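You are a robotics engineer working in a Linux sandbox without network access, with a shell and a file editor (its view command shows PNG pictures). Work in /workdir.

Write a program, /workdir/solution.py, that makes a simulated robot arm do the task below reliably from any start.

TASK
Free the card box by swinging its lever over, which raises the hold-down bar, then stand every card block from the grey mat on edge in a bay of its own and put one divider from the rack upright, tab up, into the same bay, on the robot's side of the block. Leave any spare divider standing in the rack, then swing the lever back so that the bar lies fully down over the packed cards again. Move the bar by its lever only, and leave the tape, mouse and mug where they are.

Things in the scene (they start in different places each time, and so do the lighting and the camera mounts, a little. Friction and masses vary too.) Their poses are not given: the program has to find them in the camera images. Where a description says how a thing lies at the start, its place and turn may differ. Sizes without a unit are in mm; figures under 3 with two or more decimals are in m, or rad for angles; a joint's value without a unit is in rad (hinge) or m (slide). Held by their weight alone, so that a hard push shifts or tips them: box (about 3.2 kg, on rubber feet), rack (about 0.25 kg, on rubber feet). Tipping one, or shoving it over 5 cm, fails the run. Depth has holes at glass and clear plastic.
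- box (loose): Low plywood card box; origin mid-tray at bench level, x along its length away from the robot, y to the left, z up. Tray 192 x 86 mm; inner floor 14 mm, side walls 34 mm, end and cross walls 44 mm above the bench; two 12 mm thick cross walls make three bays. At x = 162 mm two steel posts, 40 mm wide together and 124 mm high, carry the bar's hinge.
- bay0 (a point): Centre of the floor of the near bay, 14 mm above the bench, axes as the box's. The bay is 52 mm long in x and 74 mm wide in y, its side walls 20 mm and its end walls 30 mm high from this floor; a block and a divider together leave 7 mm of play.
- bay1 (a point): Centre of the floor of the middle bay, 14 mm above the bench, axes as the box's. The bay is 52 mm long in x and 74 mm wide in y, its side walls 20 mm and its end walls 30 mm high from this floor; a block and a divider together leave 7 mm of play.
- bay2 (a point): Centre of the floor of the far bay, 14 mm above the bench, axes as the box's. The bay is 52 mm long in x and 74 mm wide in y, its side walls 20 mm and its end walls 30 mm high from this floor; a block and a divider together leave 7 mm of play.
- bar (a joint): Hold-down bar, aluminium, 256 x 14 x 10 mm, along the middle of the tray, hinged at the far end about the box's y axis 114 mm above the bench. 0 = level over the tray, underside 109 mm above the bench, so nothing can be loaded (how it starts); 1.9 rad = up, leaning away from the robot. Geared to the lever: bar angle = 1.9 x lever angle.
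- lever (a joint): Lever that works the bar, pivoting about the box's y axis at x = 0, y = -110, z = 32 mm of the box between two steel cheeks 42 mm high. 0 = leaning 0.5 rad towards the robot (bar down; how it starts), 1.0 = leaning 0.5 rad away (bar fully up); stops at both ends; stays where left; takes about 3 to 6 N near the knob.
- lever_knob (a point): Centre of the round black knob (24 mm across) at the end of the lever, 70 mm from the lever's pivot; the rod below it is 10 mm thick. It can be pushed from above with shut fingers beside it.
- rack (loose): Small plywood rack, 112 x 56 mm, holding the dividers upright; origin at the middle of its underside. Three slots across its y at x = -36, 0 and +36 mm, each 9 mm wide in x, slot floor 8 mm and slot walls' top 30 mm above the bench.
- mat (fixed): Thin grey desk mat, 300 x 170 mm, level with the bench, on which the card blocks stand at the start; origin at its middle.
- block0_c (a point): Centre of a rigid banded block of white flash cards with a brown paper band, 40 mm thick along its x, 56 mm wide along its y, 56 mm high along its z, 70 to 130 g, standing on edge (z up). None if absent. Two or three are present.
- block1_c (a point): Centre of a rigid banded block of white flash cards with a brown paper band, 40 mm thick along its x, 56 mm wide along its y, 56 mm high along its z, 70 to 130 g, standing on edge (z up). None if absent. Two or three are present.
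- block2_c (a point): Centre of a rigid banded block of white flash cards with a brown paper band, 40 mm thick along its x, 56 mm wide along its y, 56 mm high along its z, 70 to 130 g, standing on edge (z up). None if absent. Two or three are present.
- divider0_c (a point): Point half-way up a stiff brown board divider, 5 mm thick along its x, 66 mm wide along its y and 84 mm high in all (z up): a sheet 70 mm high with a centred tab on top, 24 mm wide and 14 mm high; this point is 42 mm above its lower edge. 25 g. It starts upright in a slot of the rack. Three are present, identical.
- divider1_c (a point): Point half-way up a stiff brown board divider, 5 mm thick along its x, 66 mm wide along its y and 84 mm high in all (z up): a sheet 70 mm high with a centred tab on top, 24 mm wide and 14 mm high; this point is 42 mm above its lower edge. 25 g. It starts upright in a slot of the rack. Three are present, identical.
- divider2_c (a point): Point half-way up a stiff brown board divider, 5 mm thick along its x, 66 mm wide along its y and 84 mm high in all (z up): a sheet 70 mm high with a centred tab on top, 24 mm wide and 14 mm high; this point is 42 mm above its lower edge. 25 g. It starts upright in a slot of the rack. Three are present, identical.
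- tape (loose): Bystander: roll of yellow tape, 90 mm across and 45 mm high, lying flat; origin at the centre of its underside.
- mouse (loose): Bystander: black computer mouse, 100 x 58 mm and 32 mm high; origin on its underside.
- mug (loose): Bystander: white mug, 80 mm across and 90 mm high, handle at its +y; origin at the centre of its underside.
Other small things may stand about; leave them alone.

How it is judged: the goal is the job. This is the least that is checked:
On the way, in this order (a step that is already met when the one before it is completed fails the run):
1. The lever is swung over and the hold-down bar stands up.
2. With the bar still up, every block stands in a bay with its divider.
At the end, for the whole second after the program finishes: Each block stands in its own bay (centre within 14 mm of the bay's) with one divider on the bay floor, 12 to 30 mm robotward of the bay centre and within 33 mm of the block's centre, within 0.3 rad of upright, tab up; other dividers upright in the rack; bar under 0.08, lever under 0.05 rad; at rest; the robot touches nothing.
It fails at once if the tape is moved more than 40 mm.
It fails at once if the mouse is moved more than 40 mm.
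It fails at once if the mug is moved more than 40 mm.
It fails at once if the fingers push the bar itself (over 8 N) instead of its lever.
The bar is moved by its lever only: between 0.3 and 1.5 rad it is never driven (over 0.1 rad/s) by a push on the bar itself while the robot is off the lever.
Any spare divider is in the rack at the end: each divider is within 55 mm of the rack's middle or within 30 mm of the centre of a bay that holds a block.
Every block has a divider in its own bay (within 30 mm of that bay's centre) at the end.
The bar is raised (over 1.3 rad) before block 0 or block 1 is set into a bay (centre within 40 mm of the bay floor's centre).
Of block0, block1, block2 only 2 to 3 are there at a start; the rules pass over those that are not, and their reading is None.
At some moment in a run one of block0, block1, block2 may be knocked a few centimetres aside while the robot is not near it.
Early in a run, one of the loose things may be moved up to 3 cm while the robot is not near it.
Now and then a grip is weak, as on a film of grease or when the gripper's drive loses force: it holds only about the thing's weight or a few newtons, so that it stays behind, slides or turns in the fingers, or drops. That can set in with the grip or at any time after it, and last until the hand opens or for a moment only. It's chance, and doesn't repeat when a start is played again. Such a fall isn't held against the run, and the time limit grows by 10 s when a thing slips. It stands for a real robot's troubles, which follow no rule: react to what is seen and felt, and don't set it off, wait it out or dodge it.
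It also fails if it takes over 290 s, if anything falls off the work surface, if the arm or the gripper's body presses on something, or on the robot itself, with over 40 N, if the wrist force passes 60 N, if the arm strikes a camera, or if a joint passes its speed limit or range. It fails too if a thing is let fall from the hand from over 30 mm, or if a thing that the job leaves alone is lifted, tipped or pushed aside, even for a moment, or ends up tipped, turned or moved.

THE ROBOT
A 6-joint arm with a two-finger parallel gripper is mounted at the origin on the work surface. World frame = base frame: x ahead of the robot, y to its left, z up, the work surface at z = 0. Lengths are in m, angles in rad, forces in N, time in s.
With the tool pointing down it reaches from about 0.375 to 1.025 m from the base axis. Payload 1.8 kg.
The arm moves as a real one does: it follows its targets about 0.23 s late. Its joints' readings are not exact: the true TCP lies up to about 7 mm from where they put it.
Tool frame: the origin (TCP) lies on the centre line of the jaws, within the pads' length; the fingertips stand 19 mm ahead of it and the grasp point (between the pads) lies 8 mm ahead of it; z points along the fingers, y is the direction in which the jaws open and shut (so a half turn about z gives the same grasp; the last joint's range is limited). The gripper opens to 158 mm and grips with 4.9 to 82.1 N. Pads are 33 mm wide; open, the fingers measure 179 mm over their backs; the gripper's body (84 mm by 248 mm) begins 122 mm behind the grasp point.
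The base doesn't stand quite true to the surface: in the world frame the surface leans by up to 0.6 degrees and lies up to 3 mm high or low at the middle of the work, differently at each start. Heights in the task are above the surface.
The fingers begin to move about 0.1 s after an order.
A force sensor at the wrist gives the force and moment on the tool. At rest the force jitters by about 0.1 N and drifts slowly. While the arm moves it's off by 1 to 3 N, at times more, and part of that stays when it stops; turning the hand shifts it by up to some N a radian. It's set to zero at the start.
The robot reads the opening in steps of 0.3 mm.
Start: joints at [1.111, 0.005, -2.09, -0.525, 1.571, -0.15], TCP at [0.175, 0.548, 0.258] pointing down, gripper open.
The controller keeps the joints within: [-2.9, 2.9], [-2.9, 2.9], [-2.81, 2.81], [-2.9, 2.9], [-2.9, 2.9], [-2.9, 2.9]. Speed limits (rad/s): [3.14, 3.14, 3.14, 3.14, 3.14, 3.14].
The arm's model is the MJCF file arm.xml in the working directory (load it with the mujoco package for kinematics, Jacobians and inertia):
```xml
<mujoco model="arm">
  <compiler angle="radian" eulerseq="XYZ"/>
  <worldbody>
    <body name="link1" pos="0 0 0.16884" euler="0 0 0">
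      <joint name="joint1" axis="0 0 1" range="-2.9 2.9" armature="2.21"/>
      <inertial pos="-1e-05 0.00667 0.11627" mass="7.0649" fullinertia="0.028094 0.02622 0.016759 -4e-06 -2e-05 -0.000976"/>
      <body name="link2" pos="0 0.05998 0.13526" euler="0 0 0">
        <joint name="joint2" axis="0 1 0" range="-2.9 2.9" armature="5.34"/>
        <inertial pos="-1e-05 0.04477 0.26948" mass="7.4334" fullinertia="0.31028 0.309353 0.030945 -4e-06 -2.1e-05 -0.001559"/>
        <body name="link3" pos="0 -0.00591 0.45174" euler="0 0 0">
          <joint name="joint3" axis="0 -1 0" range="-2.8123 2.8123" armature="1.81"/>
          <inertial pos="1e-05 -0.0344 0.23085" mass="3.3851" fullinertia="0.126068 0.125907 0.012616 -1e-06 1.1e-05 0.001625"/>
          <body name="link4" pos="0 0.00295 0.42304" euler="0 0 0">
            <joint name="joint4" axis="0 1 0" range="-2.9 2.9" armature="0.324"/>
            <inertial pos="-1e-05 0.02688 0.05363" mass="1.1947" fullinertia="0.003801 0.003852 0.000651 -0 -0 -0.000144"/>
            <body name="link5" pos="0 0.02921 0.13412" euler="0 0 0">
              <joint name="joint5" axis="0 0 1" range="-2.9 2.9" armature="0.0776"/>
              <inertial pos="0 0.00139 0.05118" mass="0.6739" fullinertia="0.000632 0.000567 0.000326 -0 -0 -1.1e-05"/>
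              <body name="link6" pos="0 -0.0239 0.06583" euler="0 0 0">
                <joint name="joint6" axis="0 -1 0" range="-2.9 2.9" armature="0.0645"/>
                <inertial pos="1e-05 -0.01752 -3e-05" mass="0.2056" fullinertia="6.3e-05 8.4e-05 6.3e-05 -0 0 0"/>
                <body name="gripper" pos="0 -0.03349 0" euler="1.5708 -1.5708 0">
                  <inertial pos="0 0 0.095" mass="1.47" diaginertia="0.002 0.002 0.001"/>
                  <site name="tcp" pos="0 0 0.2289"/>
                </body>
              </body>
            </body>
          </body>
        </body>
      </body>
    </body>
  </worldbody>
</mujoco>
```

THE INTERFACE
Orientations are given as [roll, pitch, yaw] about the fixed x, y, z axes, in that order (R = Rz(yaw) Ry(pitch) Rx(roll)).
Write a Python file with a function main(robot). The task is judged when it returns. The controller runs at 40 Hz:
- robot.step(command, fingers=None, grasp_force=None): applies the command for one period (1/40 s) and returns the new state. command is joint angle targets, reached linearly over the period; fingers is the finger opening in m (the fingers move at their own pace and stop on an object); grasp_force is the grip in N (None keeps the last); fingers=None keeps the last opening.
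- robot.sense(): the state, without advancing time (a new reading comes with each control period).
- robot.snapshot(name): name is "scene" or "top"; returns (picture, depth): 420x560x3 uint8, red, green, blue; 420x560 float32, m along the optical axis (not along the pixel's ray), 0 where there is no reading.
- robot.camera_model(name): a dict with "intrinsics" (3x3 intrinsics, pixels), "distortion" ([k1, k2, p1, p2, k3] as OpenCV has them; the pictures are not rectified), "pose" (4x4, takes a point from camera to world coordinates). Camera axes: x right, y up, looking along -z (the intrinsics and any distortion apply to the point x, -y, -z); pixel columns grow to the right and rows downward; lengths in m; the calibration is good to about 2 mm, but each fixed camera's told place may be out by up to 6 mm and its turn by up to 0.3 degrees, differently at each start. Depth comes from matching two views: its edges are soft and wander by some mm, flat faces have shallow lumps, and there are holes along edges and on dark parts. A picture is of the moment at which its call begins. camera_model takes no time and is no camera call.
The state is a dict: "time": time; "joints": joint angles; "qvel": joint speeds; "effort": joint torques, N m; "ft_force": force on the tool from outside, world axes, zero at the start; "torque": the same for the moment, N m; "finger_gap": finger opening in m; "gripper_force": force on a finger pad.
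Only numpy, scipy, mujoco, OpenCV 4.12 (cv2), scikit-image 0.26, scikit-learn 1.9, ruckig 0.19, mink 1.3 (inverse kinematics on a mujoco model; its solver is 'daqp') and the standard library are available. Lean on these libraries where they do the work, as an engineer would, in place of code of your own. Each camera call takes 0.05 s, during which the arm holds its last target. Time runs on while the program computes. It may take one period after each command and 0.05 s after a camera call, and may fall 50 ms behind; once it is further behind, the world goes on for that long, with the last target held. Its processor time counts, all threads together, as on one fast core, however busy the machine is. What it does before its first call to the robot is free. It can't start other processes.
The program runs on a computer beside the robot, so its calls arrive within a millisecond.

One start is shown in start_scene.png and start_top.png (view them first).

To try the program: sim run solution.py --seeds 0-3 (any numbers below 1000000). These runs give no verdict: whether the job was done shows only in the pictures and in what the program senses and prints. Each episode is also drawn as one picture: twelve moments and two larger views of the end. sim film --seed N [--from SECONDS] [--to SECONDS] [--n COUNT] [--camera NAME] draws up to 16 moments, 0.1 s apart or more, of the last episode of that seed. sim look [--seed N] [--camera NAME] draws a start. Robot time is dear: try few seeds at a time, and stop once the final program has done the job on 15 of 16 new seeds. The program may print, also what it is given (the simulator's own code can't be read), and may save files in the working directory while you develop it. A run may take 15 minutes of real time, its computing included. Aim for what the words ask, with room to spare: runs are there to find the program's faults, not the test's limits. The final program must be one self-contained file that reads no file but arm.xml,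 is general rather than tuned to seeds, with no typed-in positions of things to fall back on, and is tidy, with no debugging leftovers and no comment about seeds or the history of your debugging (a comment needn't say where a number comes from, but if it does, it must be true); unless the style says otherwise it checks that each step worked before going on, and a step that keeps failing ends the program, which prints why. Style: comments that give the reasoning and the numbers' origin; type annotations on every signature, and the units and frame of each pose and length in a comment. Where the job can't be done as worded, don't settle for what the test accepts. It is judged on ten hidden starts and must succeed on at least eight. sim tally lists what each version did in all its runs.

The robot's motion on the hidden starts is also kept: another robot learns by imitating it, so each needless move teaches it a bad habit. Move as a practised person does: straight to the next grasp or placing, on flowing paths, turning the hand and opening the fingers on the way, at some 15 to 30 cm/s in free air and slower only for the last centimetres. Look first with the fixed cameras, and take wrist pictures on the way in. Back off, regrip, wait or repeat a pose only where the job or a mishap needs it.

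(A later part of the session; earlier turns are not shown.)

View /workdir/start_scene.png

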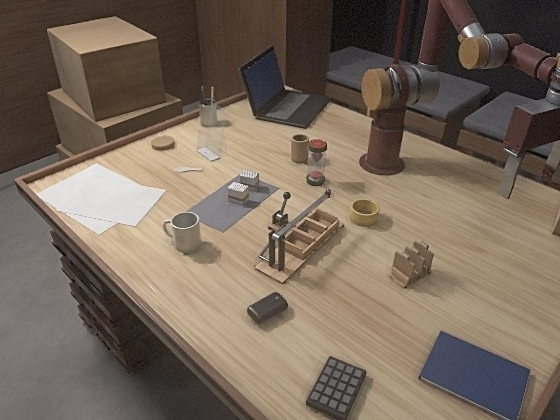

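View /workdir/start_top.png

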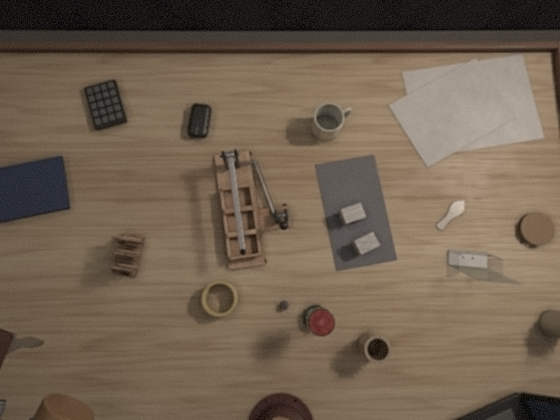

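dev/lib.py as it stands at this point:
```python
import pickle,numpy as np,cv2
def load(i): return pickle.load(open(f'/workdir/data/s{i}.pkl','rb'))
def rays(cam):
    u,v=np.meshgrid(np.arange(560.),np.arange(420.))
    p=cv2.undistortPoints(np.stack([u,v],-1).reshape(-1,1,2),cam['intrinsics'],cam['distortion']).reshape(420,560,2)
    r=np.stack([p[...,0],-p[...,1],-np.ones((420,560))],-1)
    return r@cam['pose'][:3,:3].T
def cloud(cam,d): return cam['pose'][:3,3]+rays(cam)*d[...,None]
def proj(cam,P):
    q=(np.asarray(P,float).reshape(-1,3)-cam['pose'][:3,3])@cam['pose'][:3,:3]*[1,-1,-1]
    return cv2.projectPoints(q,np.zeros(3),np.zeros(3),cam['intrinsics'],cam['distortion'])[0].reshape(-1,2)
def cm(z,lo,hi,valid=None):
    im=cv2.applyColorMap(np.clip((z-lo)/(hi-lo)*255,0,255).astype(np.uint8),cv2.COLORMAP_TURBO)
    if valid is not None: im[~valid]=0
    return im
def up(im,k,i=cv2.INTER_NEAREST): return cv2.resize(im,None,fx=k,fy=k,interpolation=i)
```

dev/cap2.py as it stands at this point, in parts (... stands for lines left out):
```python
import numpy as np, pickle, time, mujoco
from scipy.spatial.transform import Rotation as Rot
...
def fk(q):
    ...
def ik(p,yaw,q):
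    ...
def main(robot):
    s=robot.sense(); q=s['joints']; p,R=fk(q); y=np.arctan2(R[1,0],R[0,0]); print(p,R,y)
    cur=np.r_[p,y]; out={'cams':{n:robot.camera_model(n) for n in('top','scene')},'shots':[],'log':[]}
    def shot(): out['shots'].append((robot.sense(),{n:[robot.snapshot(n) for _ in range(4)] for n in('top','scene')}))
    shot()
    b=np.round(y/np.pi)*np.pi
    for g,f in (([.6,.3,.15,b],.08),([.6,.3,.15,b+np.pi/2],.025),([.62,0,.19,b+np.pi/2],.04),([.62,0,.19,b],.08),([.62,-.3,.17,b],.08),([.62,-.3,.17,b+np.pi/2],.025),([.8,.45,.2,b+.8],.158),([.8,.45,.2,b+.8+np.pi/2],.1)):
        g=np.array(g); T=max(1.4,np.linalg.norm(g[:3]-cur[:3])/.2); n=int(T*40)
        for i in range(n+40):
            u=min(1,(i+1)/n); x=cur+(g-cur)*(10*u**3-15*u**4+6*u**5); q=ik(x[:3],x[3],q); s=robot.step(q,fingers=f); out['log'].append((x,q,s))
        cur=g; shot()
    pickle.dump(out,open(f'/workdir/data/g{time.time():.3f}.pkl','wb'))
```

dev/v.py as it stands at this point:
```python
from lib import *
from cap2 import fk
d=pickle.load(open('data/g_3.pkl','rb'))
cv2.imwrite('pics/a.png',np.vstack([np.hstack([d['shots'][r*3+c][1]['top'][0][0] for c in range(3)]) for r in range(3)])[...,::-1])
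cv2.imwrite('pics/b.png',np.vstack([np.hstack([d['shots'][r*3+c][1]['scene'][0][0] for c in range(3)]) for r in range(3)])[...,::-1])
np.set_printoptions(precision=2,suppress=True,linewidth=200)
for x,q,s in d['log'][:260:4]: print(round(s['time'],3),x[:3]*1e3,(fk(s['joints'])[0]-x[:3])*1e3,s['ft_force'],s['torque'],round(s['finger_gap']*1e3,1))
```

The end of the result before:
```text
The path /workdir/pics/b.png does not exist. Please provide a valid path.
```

```bash
cd /workdir; ls -la data/g_3.pkl; rm data/g_3.pkl; python - <<'E'
s=open('dev/cap2.py').read()
s=s.replace("range(4)] for n","range(2)] for n")
s=s.replace("pickle.dump(out,open(f'/workdir/data/g{time.time():.3f}.pkl','wb'))","""t=f'{time.time():.3f}'; sh=out.pop('shots'); pickle.dump(out,open(f'/workdir/data/g{t}.pkl','wb'))
    for i,x in enumerate(sh): pickle.dump(x,open(f'/workdir/data/g{t}_{i}.pk','wb'))""")
open('dev/cap2.py','w').write(s)
E
sim run dev/cap2.py --seeds 3; python - <<'E'
import glob,pickle,os
f=glob.glob('data/g1*.pkl')[0]; d=pickle.load(open(f,'rb')); d['shots']=[pickle.load(open(f[:-4]+f'_{i}.pk','rb')) for i in range(9)]; pickle.dump(d,open('data/g_3.pkl','wb')); os.system('rm data/g1*')
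E
python dev/v.py; df -h /workdir
```

View /workdir/pics/a.png

View /workdir/pics/b.png

View /workdir/pics/film_13_3.png

```text
-rw-r--r-- 1 agent agent 67108864 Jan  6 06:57 data/g_3.pkl
seed 3: ran (26.11 s, 0.06 s of it while the program computed)
  peaks (forces smoothed over 0.04 s; joint_speed as a share of its limit): {'wrist_N': 1.41, 'joint_speed': 0.63}
  printed:
    [0.17430262 0.54560716 0.25319589] [[ 0.30487871  0.95237659 -0.00527338]
     [ 0.95231898 -0.3049191  -0.01062529]
     [-0.01172723 -0.00178252 -0.99992964]] 1.2609632370369348
seed 3 drawn, picture: /workdir/pics/film_14_3.png
1 run
0.225 [174.31 545.6  253.19] [0.12 0.04 0.07] [ 0.   -0.47 -0.37] [-0.02 -0.02  0.  ] 157.9
0.325 [174.8  545.32 253.08] [-0.4   0.37  0.22] [-0.23 -0.54 -0.73] [-0.04  0.01  0.  ] 155.7
0.425 [177.   544.05 252.54] [-1.84  3.14  1.74] [ 0.32  0.6  -0.08] [ 0.02 -0.02 -0.  ] 132.6
0.525 [181.93 541.21 251.35] [-7.18  5.21  1.3 ] [-0.28 -0.27 -0.09] [0.01 0.02 0.  ] 103.3
0.625 [190.25 536.41 249.33] [-14.     7.79   1.94] [-0.89  0.44  0.48] [-0.    0.06  0.  ] 83.2
0.725 [202.35 529.42 246.4 ] [-20.62  12.07   4.51] [-0.63  1.23  0.15] [ 0.01  0.07 -0.  ] 80.3
0.825 [218.37 520.18 242.51] [-27.93  16.28   6.57] [-0.1   1.76 -1.42] [-0.    0.06  0.01] 79.9
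0.925 [238.2  508.74 237.71] [-35.5   20.73   8.55] [-0.86  0.51 -0.06] [ 0.    0.07 -0.  ] 79.9
1.025 [261.55 495.27 232.04] [-42.86  25.21  10.52] [-1.02  1.72 -0.08] [ 0.01  0.05 -0.01] 79.9
1.125 [287.97 480.03 225.64] [-49.93  29.44  13.1 ] [-0.37  0.14 -1.76] [0.   0.06 0.  ] 79.9
1.225 [316.85 463.36 218.64] [-55.78  33.72  17.11] [-0.91 -0.48  0.27] [-0.03  0.06  0.  ] 79.9
1.325 [347.51 445.68 211.21] [-60.45  37.06  19.14] [-0.18 -0.47  0.82] [-0.03  0.03 -0.01] 79.9
1.425 [379.17 427.41 203.53] [-64.08  39.21  19.87] [1.14 0.06 1.36] [-0.02  0.04 -0.  ] 79.9
1.525 [411.04 409.02 195.81] [-65.82  40.58  20.48] [-1.17 -1.85 -0.37] [-0.01 -0.01 -0.  ] 79.9
1.625 [442.3  390.99 188.23] [-67.66  39.33  18.45] [-1.04 -0.98  1.19] [-0.05 -0.01 -0.01] 79.9
1.725 [472.16 373.76 180.99] [-67.91  37.4   16.05] [ 2.65 -1.32  1.19] [-0.07  0.   -0.  ] 79.9
1.825 [499.89 357.76 174.27] [-64.26  36.13  16.14] [ 0.76 -1.39  0.74] [-0.04 -0.04 -0.  ] 79.9
1.925 [524.84 343.36 168.22] [-59.8   33.28  14.86] [ 1.28 -2.12 -1.36] [-0.05 -0.05 -0.  ] 79.9
2.025 [546.48 330.88 162.97] [-53.95  29.63  13.29] [-1.14 -0.02  1.14] [-0.07 -0.06 -0.01] 79.9
2.125 [564.43 320.52 158.62] [-46.96  25.29  11.47] [ 0.3  -1.11  1.08] [-0.08 -0.06 -0.01] 79.9
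2.225 [578.49 312.41 155.21] [-39.27  20.47   9.37] [ 1.29 -1.57  0.21] [-0.07 -0.08 -0.01] 79.9
2.325 [588.67 306.54 152.75] [-30.88  15.73   7.25] [ 1.98 -0.72  0.01] [-0.09 -0.07 -0.01] 79.9
2.425 [595.23 302.75 151.16] [-22.06  11.46   5.34] [ 0.98 -2.05  1.25] [-0.09 -0.09 -0.01] 79.9
2.525 [598.69 300.76 150.32] [-14.43   7.53   3.32] [-0.14 -1.22 -0.12] [-0.08 -0.09 -0.01] 79.9
2.625 [599.89 300.06 150.03] [-8.29  4.26  1.65] [ 1.87 -0.99 -1.59] [-0.08 -0.06 -0.01] 79.9
2.725 [600. 300. 150.] [-4.06  2.1   0.68] [ 0.97 -0.6  -0.42] [-0.08 -0.05 -0.01] 79.9
2.825 [600. 300. 150.] [-1.94  1.09  0.28] [ 0.34 -0.63 -0.16] [-0.06 -0.04 -0.01] 79.9
2.925 [600. 300. 150.] [-1.    0.7   0.17] [ 0.15 -0.96 -0.39] [-0.06 -0.02 -0.  ] 79.9
3.025 [600. 300. 150.] [-0.56  0.49  0.14] [ 0.02 -1.02 -0.  ] [-0.05 -0.02 -0.  ] 79.9
3.125 [600. 300. 150.] [-0.33  0.34  0.11] [-0.05 -0.47 -0.27] [-0.05 -0.02 -0.01] 79.9
3.225 [600. 300. 150.] [-0.2   0.22  0.07] [ 0.3  -0.9   0.01] [-0.05 -0.01 -0.  ] 79.9
3.325 [600. 300. 150.] [-0.11  0.12  0.04] [ 0.26 -0.67 -0.35] [-0.06 -0.02 -0.01] 79.9
3.425 [600. 300. 150.] [-0.06  0.06  0.02] [ 0.13 -0.69 -0.52] [-0.06 -0.01 -0.  ] 79.9
3.525 [600. 300. 150.] [-0.02  0.02  0.01] [ 0.08 -0.99 -0.41] [-0.06 -0.01 -0.01] 79.9
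3.625 [600. 300. 150.] [-0.01 -0.    0.  ] [ 0.1  -0.79 -0.43] [-0.06 -0.02 -0.01] 79.9
3.983 [600. 300. 150.] [ 0.01 -0.01 -0.  ] [-0.12 -0.85 -0.26] [-0.05 -0.01 -0.01] 79.9
4.083 [600. 300. 150.] [ 0.01 -0.01 -0.  ] [-0.01 -0.81 -0.31] [-0.05 -0.01 -0.01] 78.0
4.183 [600. 300. 150.] [ 0.01 -0.01 -0.  ] [ 0.12 -0.59 -0.63] [-0.05 -0.01 -0.03] 54.6
4.283 [600. 300. 150.] [ 0.01 -0.02 -0.  ] [ 0.31 -0.5  -0.1 ] [-0.05 -0.01 -0.02] 30.2
4.383 [600. 300. 150.] [ 0.01 -0.01 -0.  ] [-0.16 -1.02 -0.21] [-0.05 -0.01 -0.01] 25.7
4.483 [600. 300. 150.] [ 0.   -0.01 -0.  ] [0.05 0.05 0.08] [-0.05 -0.02 -0.01] 25.0
4.583 [600. 300. 150.] [ 0.01 -0.01  0.  ] [ 0.45 -0.16  0.43] [-0.05 -0.02 -0.01] 25.0
4.683 [600. 300. 150.] [ 0.   -0.01 -0.  ] [ 0.74 -0.57  0.33] [-0.05 -0.02 -0.01] 25.0
4.783 [600. 300. 150.] [ 0.   -0.01 -0.  ] [ 0.16 -1.34 -0.4 ] [-0.05 -0.01 -0.01] 25.0
4.883 [600. 300. 150.] [-0. -0. -0.] [ 0.14  1.18 -0.61] [-0.04 -0.01 -0.  ] 25.0
4.983 [600. 300. 150.] [-0. -0. -0.] [-0.14  0.06 -0.67] [-0.04 -0.    0.01] 25.0
5.083 [600. 300. 150.] [-0.  0. -0.] [ 0.57 -1.24 -0.07] [-0.03 -0.01  0.  ] 25.0
5.183 [600. 300. 150.] [-0.  0. -0.] [-0.45 -0.73 -0.02] [-0.04 -0.    0.  ] 25.0
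5.283 [600. 300. 150.] [-0.01  0.   -0.  ] [ 0.04 -0.44 -1.27] [-0.03 -0.01  0.01] 25.0
5.383 [600. 300. 150.] [-0.    0.01  0.  ] [ 0.63 -0.03  0.06] [-0.04 -0.01  0.01] 25.0
5.483 [600. 300. 150.] [-0.01  0.   -0.  ] [-0.25 -0.09 -0.07] [-0.03  0.    0.01] 25.0
5.583 [600. 300. 150.] [-0.01  0.   -0.01] [ 0.    0.07 -0.25] [-0.03 -0.    0.  ] 25.0
5.683 [600. 300. 150.] [-0.  0. -0.] [-0.2   0.05 -0.14] [-0.03 -0.   -0.  ] 25.0
5.783 [600. 300. 150.] [-0.01  0.   -0.01] [ 0.07 -0.15 -0.23] [-0.04  0.    0.01] 25.0
5.883 [600. 300. 150.] [-0.  0. -0.] [-0.04  0.39 -0.26] [-0.04  0.    0.  ] 25.0
5.983 [600. 300. 150.] [-0.  0. -0.] [-0.12  0.22  0.01] [-0.04 -0.    0.  ] 25.0
6.083 [600. 300. 150.] [-0.  0. -0.] [-0.26 -0.02 -0.47] [-0.03 -0.    0.01] 25.0
6.183 [600. 300. 150.] [-0.01  0.   -0.  ] [ 0.06  0.03 -0.12] [-0.03 -0.    0.01] 25.0
6.283 [600. 300. 150.] [-0.  0. -0.] [ 0.18  0.04 -0.37] [-0.03 -0.01 -0.01] 25.0
6.583 [600.   299.99 150.  ] [-0.01  0.02 -0.01] [-0.03  0.11 -0.26] [-0.03 -0.   -0.  ] 25.0
6.683 [600.1  298.47 150.2 ] [-0.11  1.53 -0.21] [-0.19  0.25 -0.3 ] [-0.04 -0.01 -0.  ] 27.3
6.783 [600.53 292.02 151.06] [-0.51  7.92 -1.07] [-0.02  0.5  -0.24] [0.02 0.03 0.  ] 38.3
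6.883 [601.43 278.54 152.86] [-0.23 19.05 -2.86] [-0.42  0.5  -0.87] [ 0.03  0.02 -0.  ] 39.6
6.983 [602.83 257.48 155.67] [-0.32 33.02 -5.35] [ 0.42  1.61 -0.79] [ 0.05 -0.02 -0.  ] 40.0
7.083 [604.7  229.45 159.41] [-2.06 47.41 -7.46] [ 0.71  1.4  -0.67] [ 0.09  0.02 -0.  ] 40.0
Filesystem      Size  Used Avail Use% Mounted on
/dev/vda        252G  2.4G   79G   3% /
```

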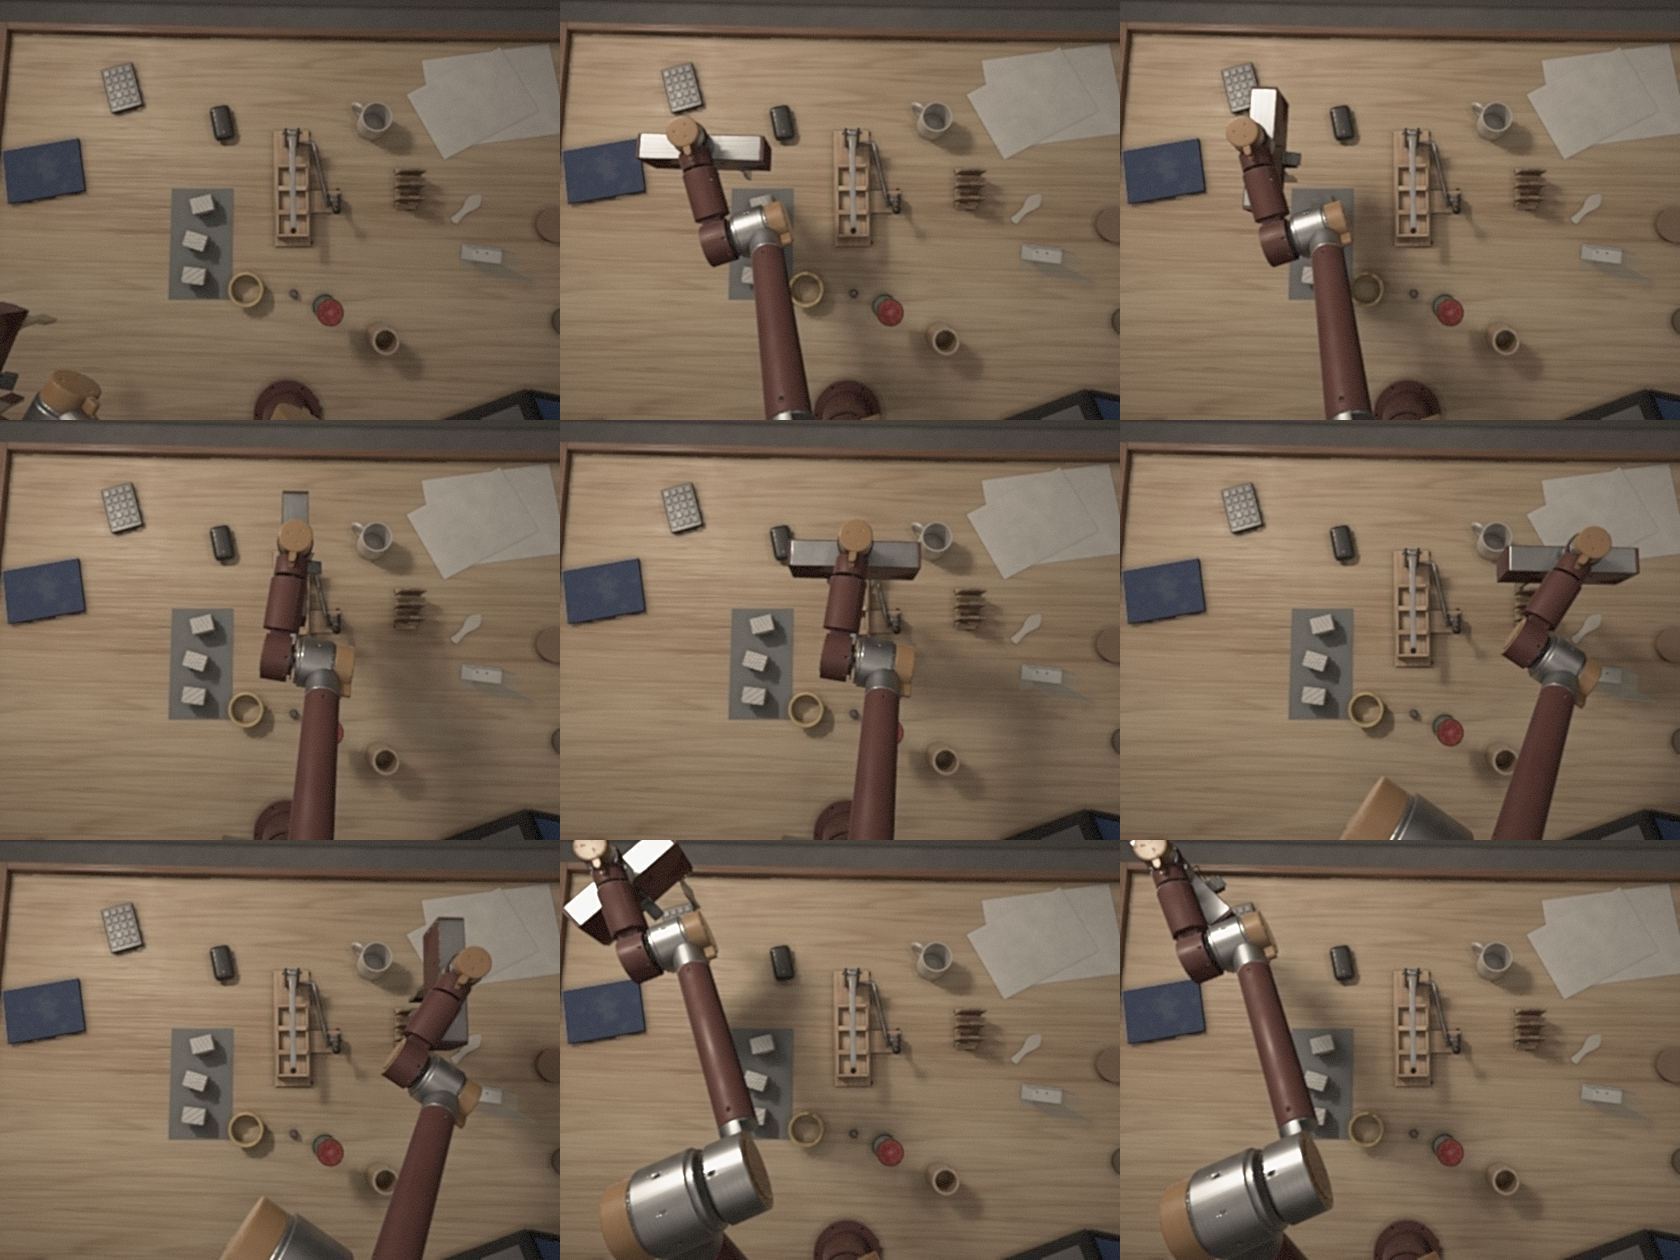

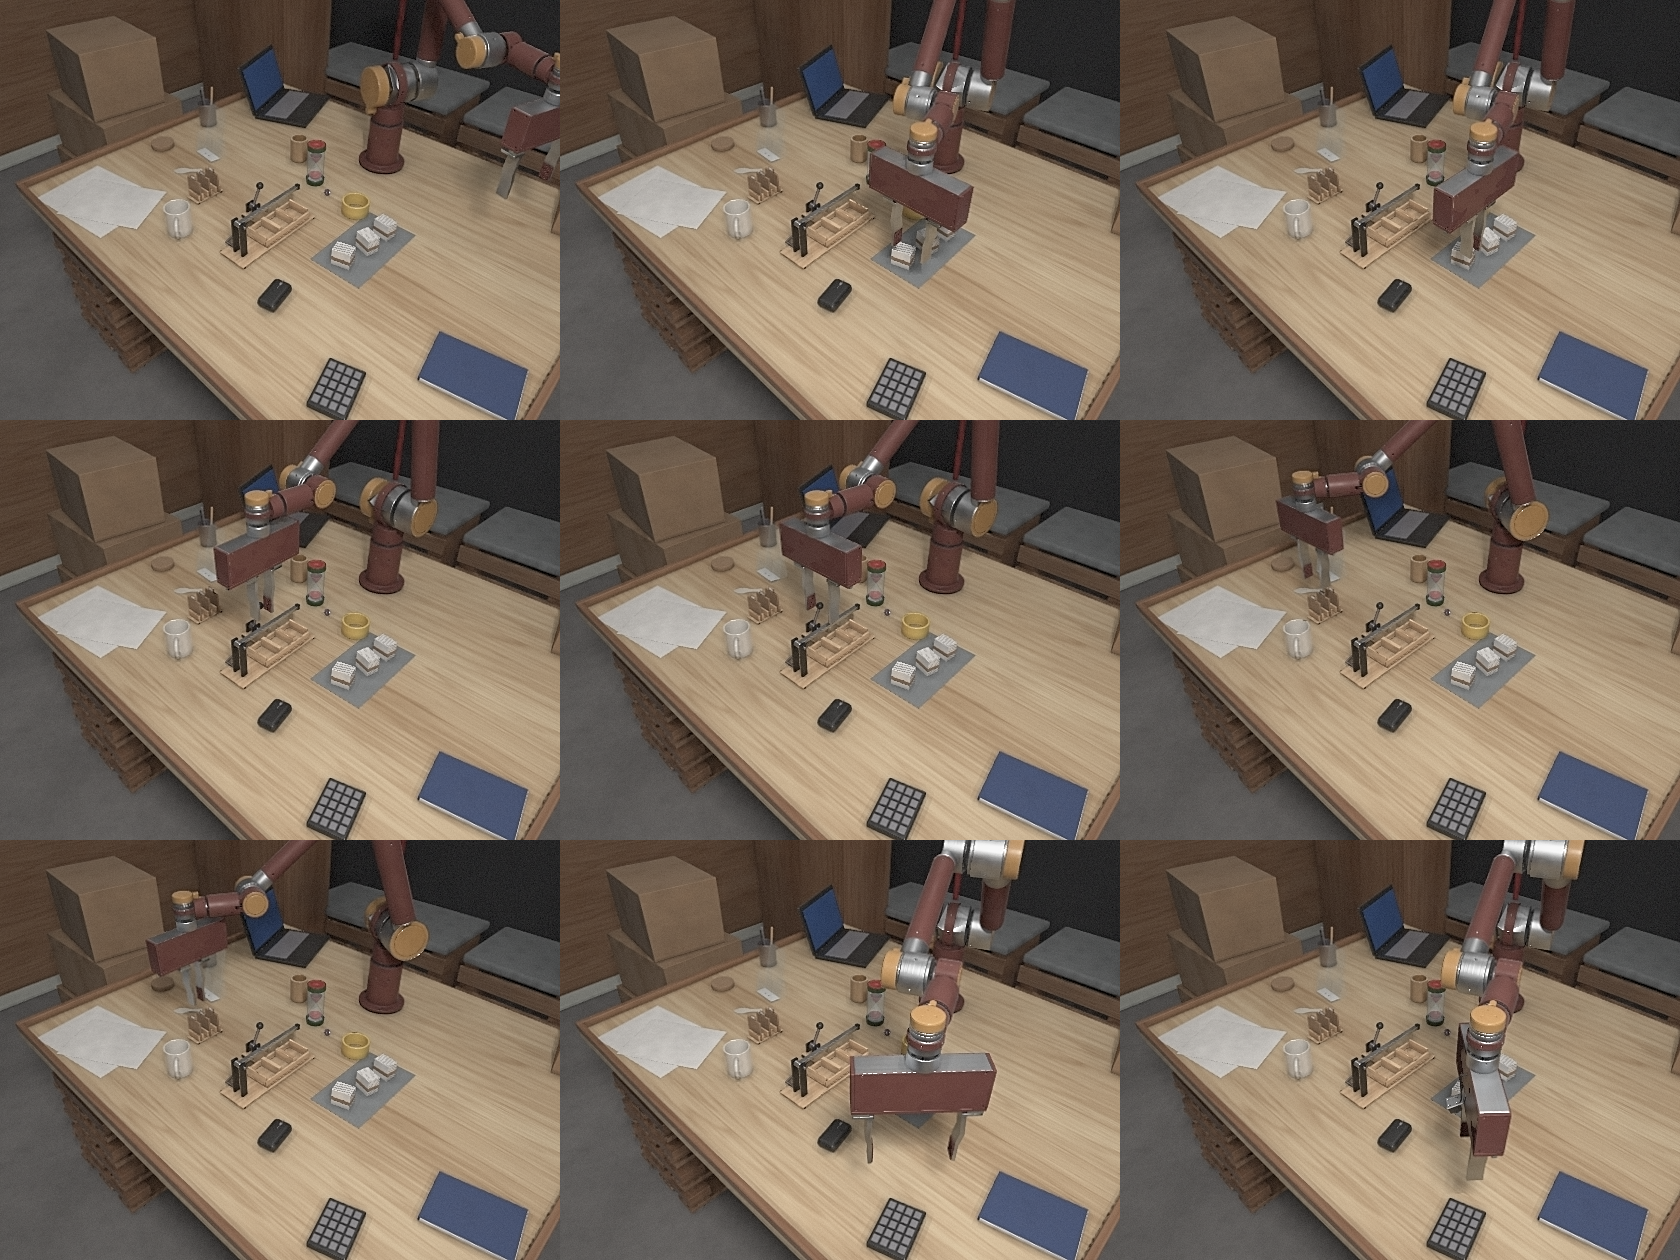

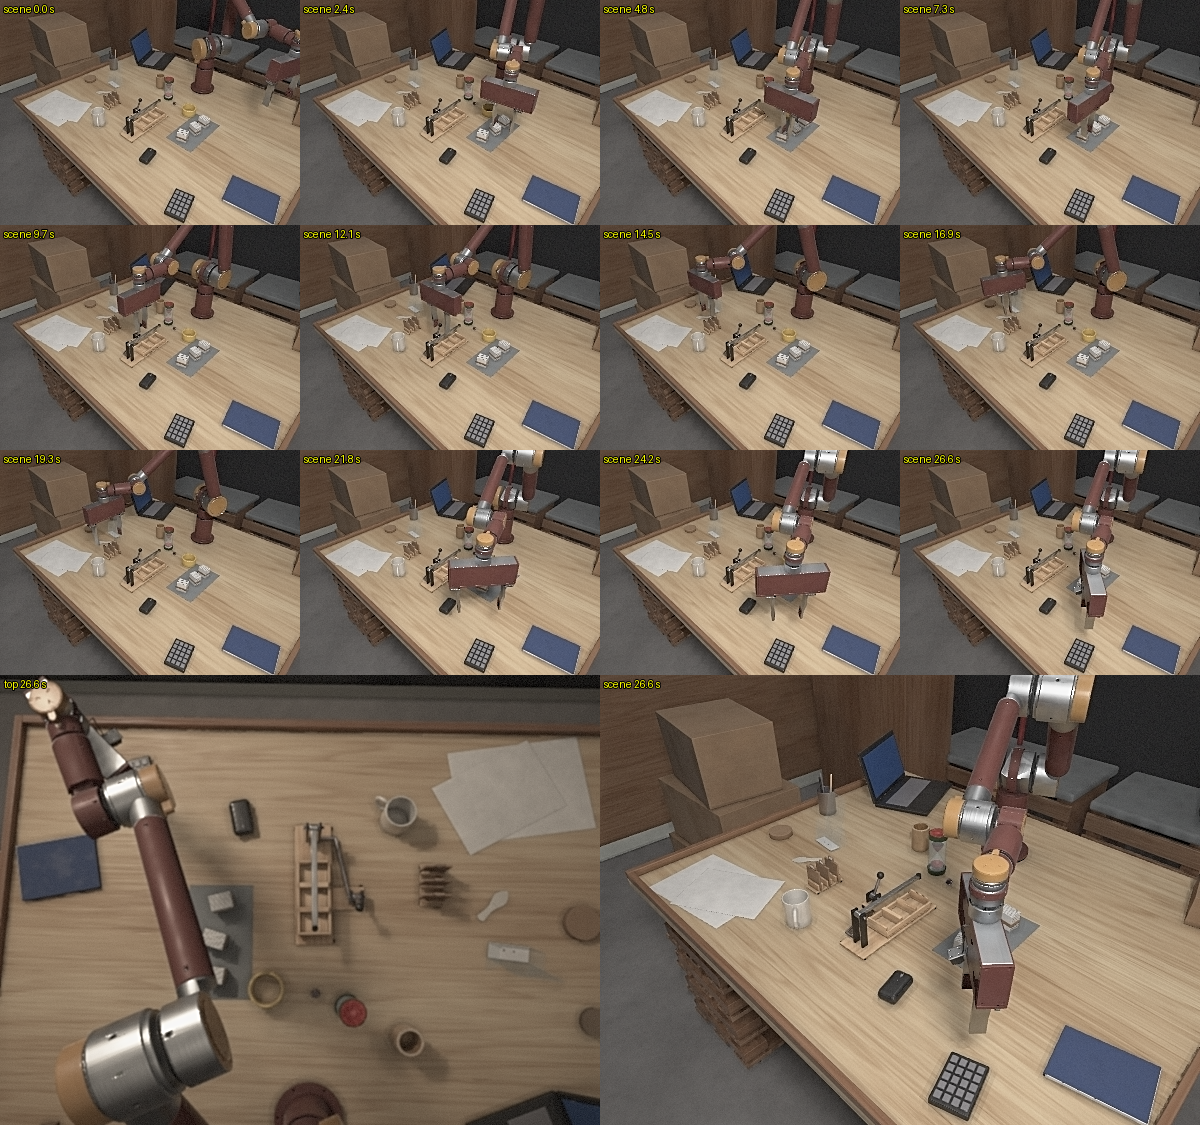

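```bash
cd /workdir; cat > dev/v.py <<'E'
from lib import *
from cap2 import fk
d=pickle.load(open('data/g_3.pkl','rb'))
rows=[]
for n in ('top','scene'):
  cam=d['cams'][n]; ims=[]
  for k in (1,2,3,4,5,6,7,8):
    s,sh=d['shots'][k]; p,R=fk(s['joints'])
    c=proj(cam,p+R@[0,0,-.12])[0].astype(int)
    im=np.mean([x[0] for x in sh[n]],0).astype(np.uint8)[...,::-1]
    im=up(im,3,cv2.INTER_CUBIC); im=cv2.copyMakeBorder(im,300,300,300,300,0)
    for z in (0.019,0,-.114,-.2289):
        u=(proj(cam,p+R@[0,0,z])[0]+.5)*3+300; cv2.circle(im,tuple(u.astype(int)),2,(0,255,0),-1)
    ims.append(im[c[1]*3+50:c[1]*3+550,c[0]*3+50:c[0]*3+550])
  cv2.imwrite(f'pics/{n}.png',np.vstack([np.hstack(ims[:4]),np.hstack(ims[4:])]))
for n in ('top','scene'):
  cam=d['cams'][n]; out=[]
  A=np.zeros((3,800,700,3),np.uint8)
  for k in (1,2,3,4,5,6,7,8):
    s,sh=d['shots'][k]; p,R=fk(s['joints'])
    for rgb,dep in sh[n]:
        Q=(cloud(cam,dep)-p)@R; m=(dep>0)&(abs(Q[...,0])<.08)&(abs(Q[...,1])<.16)&(Q[...,2]<.04)&(Q[...,2]>-.35)
        q=Q[m]*2000; col=np.clip(rgb[m][:,::-1]*1.6+30,0,255)
        for j,(a,b) in enumerate(((0,2),(1,2),(0,1))):
            v=(q[:,b]+(700 if b==2 else 400)).astype(int); u=(q[:,a]+350).astype(int)
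            mm=np.ones(len(q),bool) if b==2 else (q[:,2]<-240)&(q[:,2]>-400)
            A[j,v[mm],u[mm]]=col[mm]
  for j in range(3):
    A[j,::100,::4]=(0,120,0); A[j,::4,50::100]=(0,120,0)
  rows.append(np.hstack(A))
cv2.imwrite('pics/a.png',np.vstack(rows))
E
python dev/v.py
```

View /workdir/pics/a.png

View /workdir/pics/scene.png

View /workdir/pics/top.png

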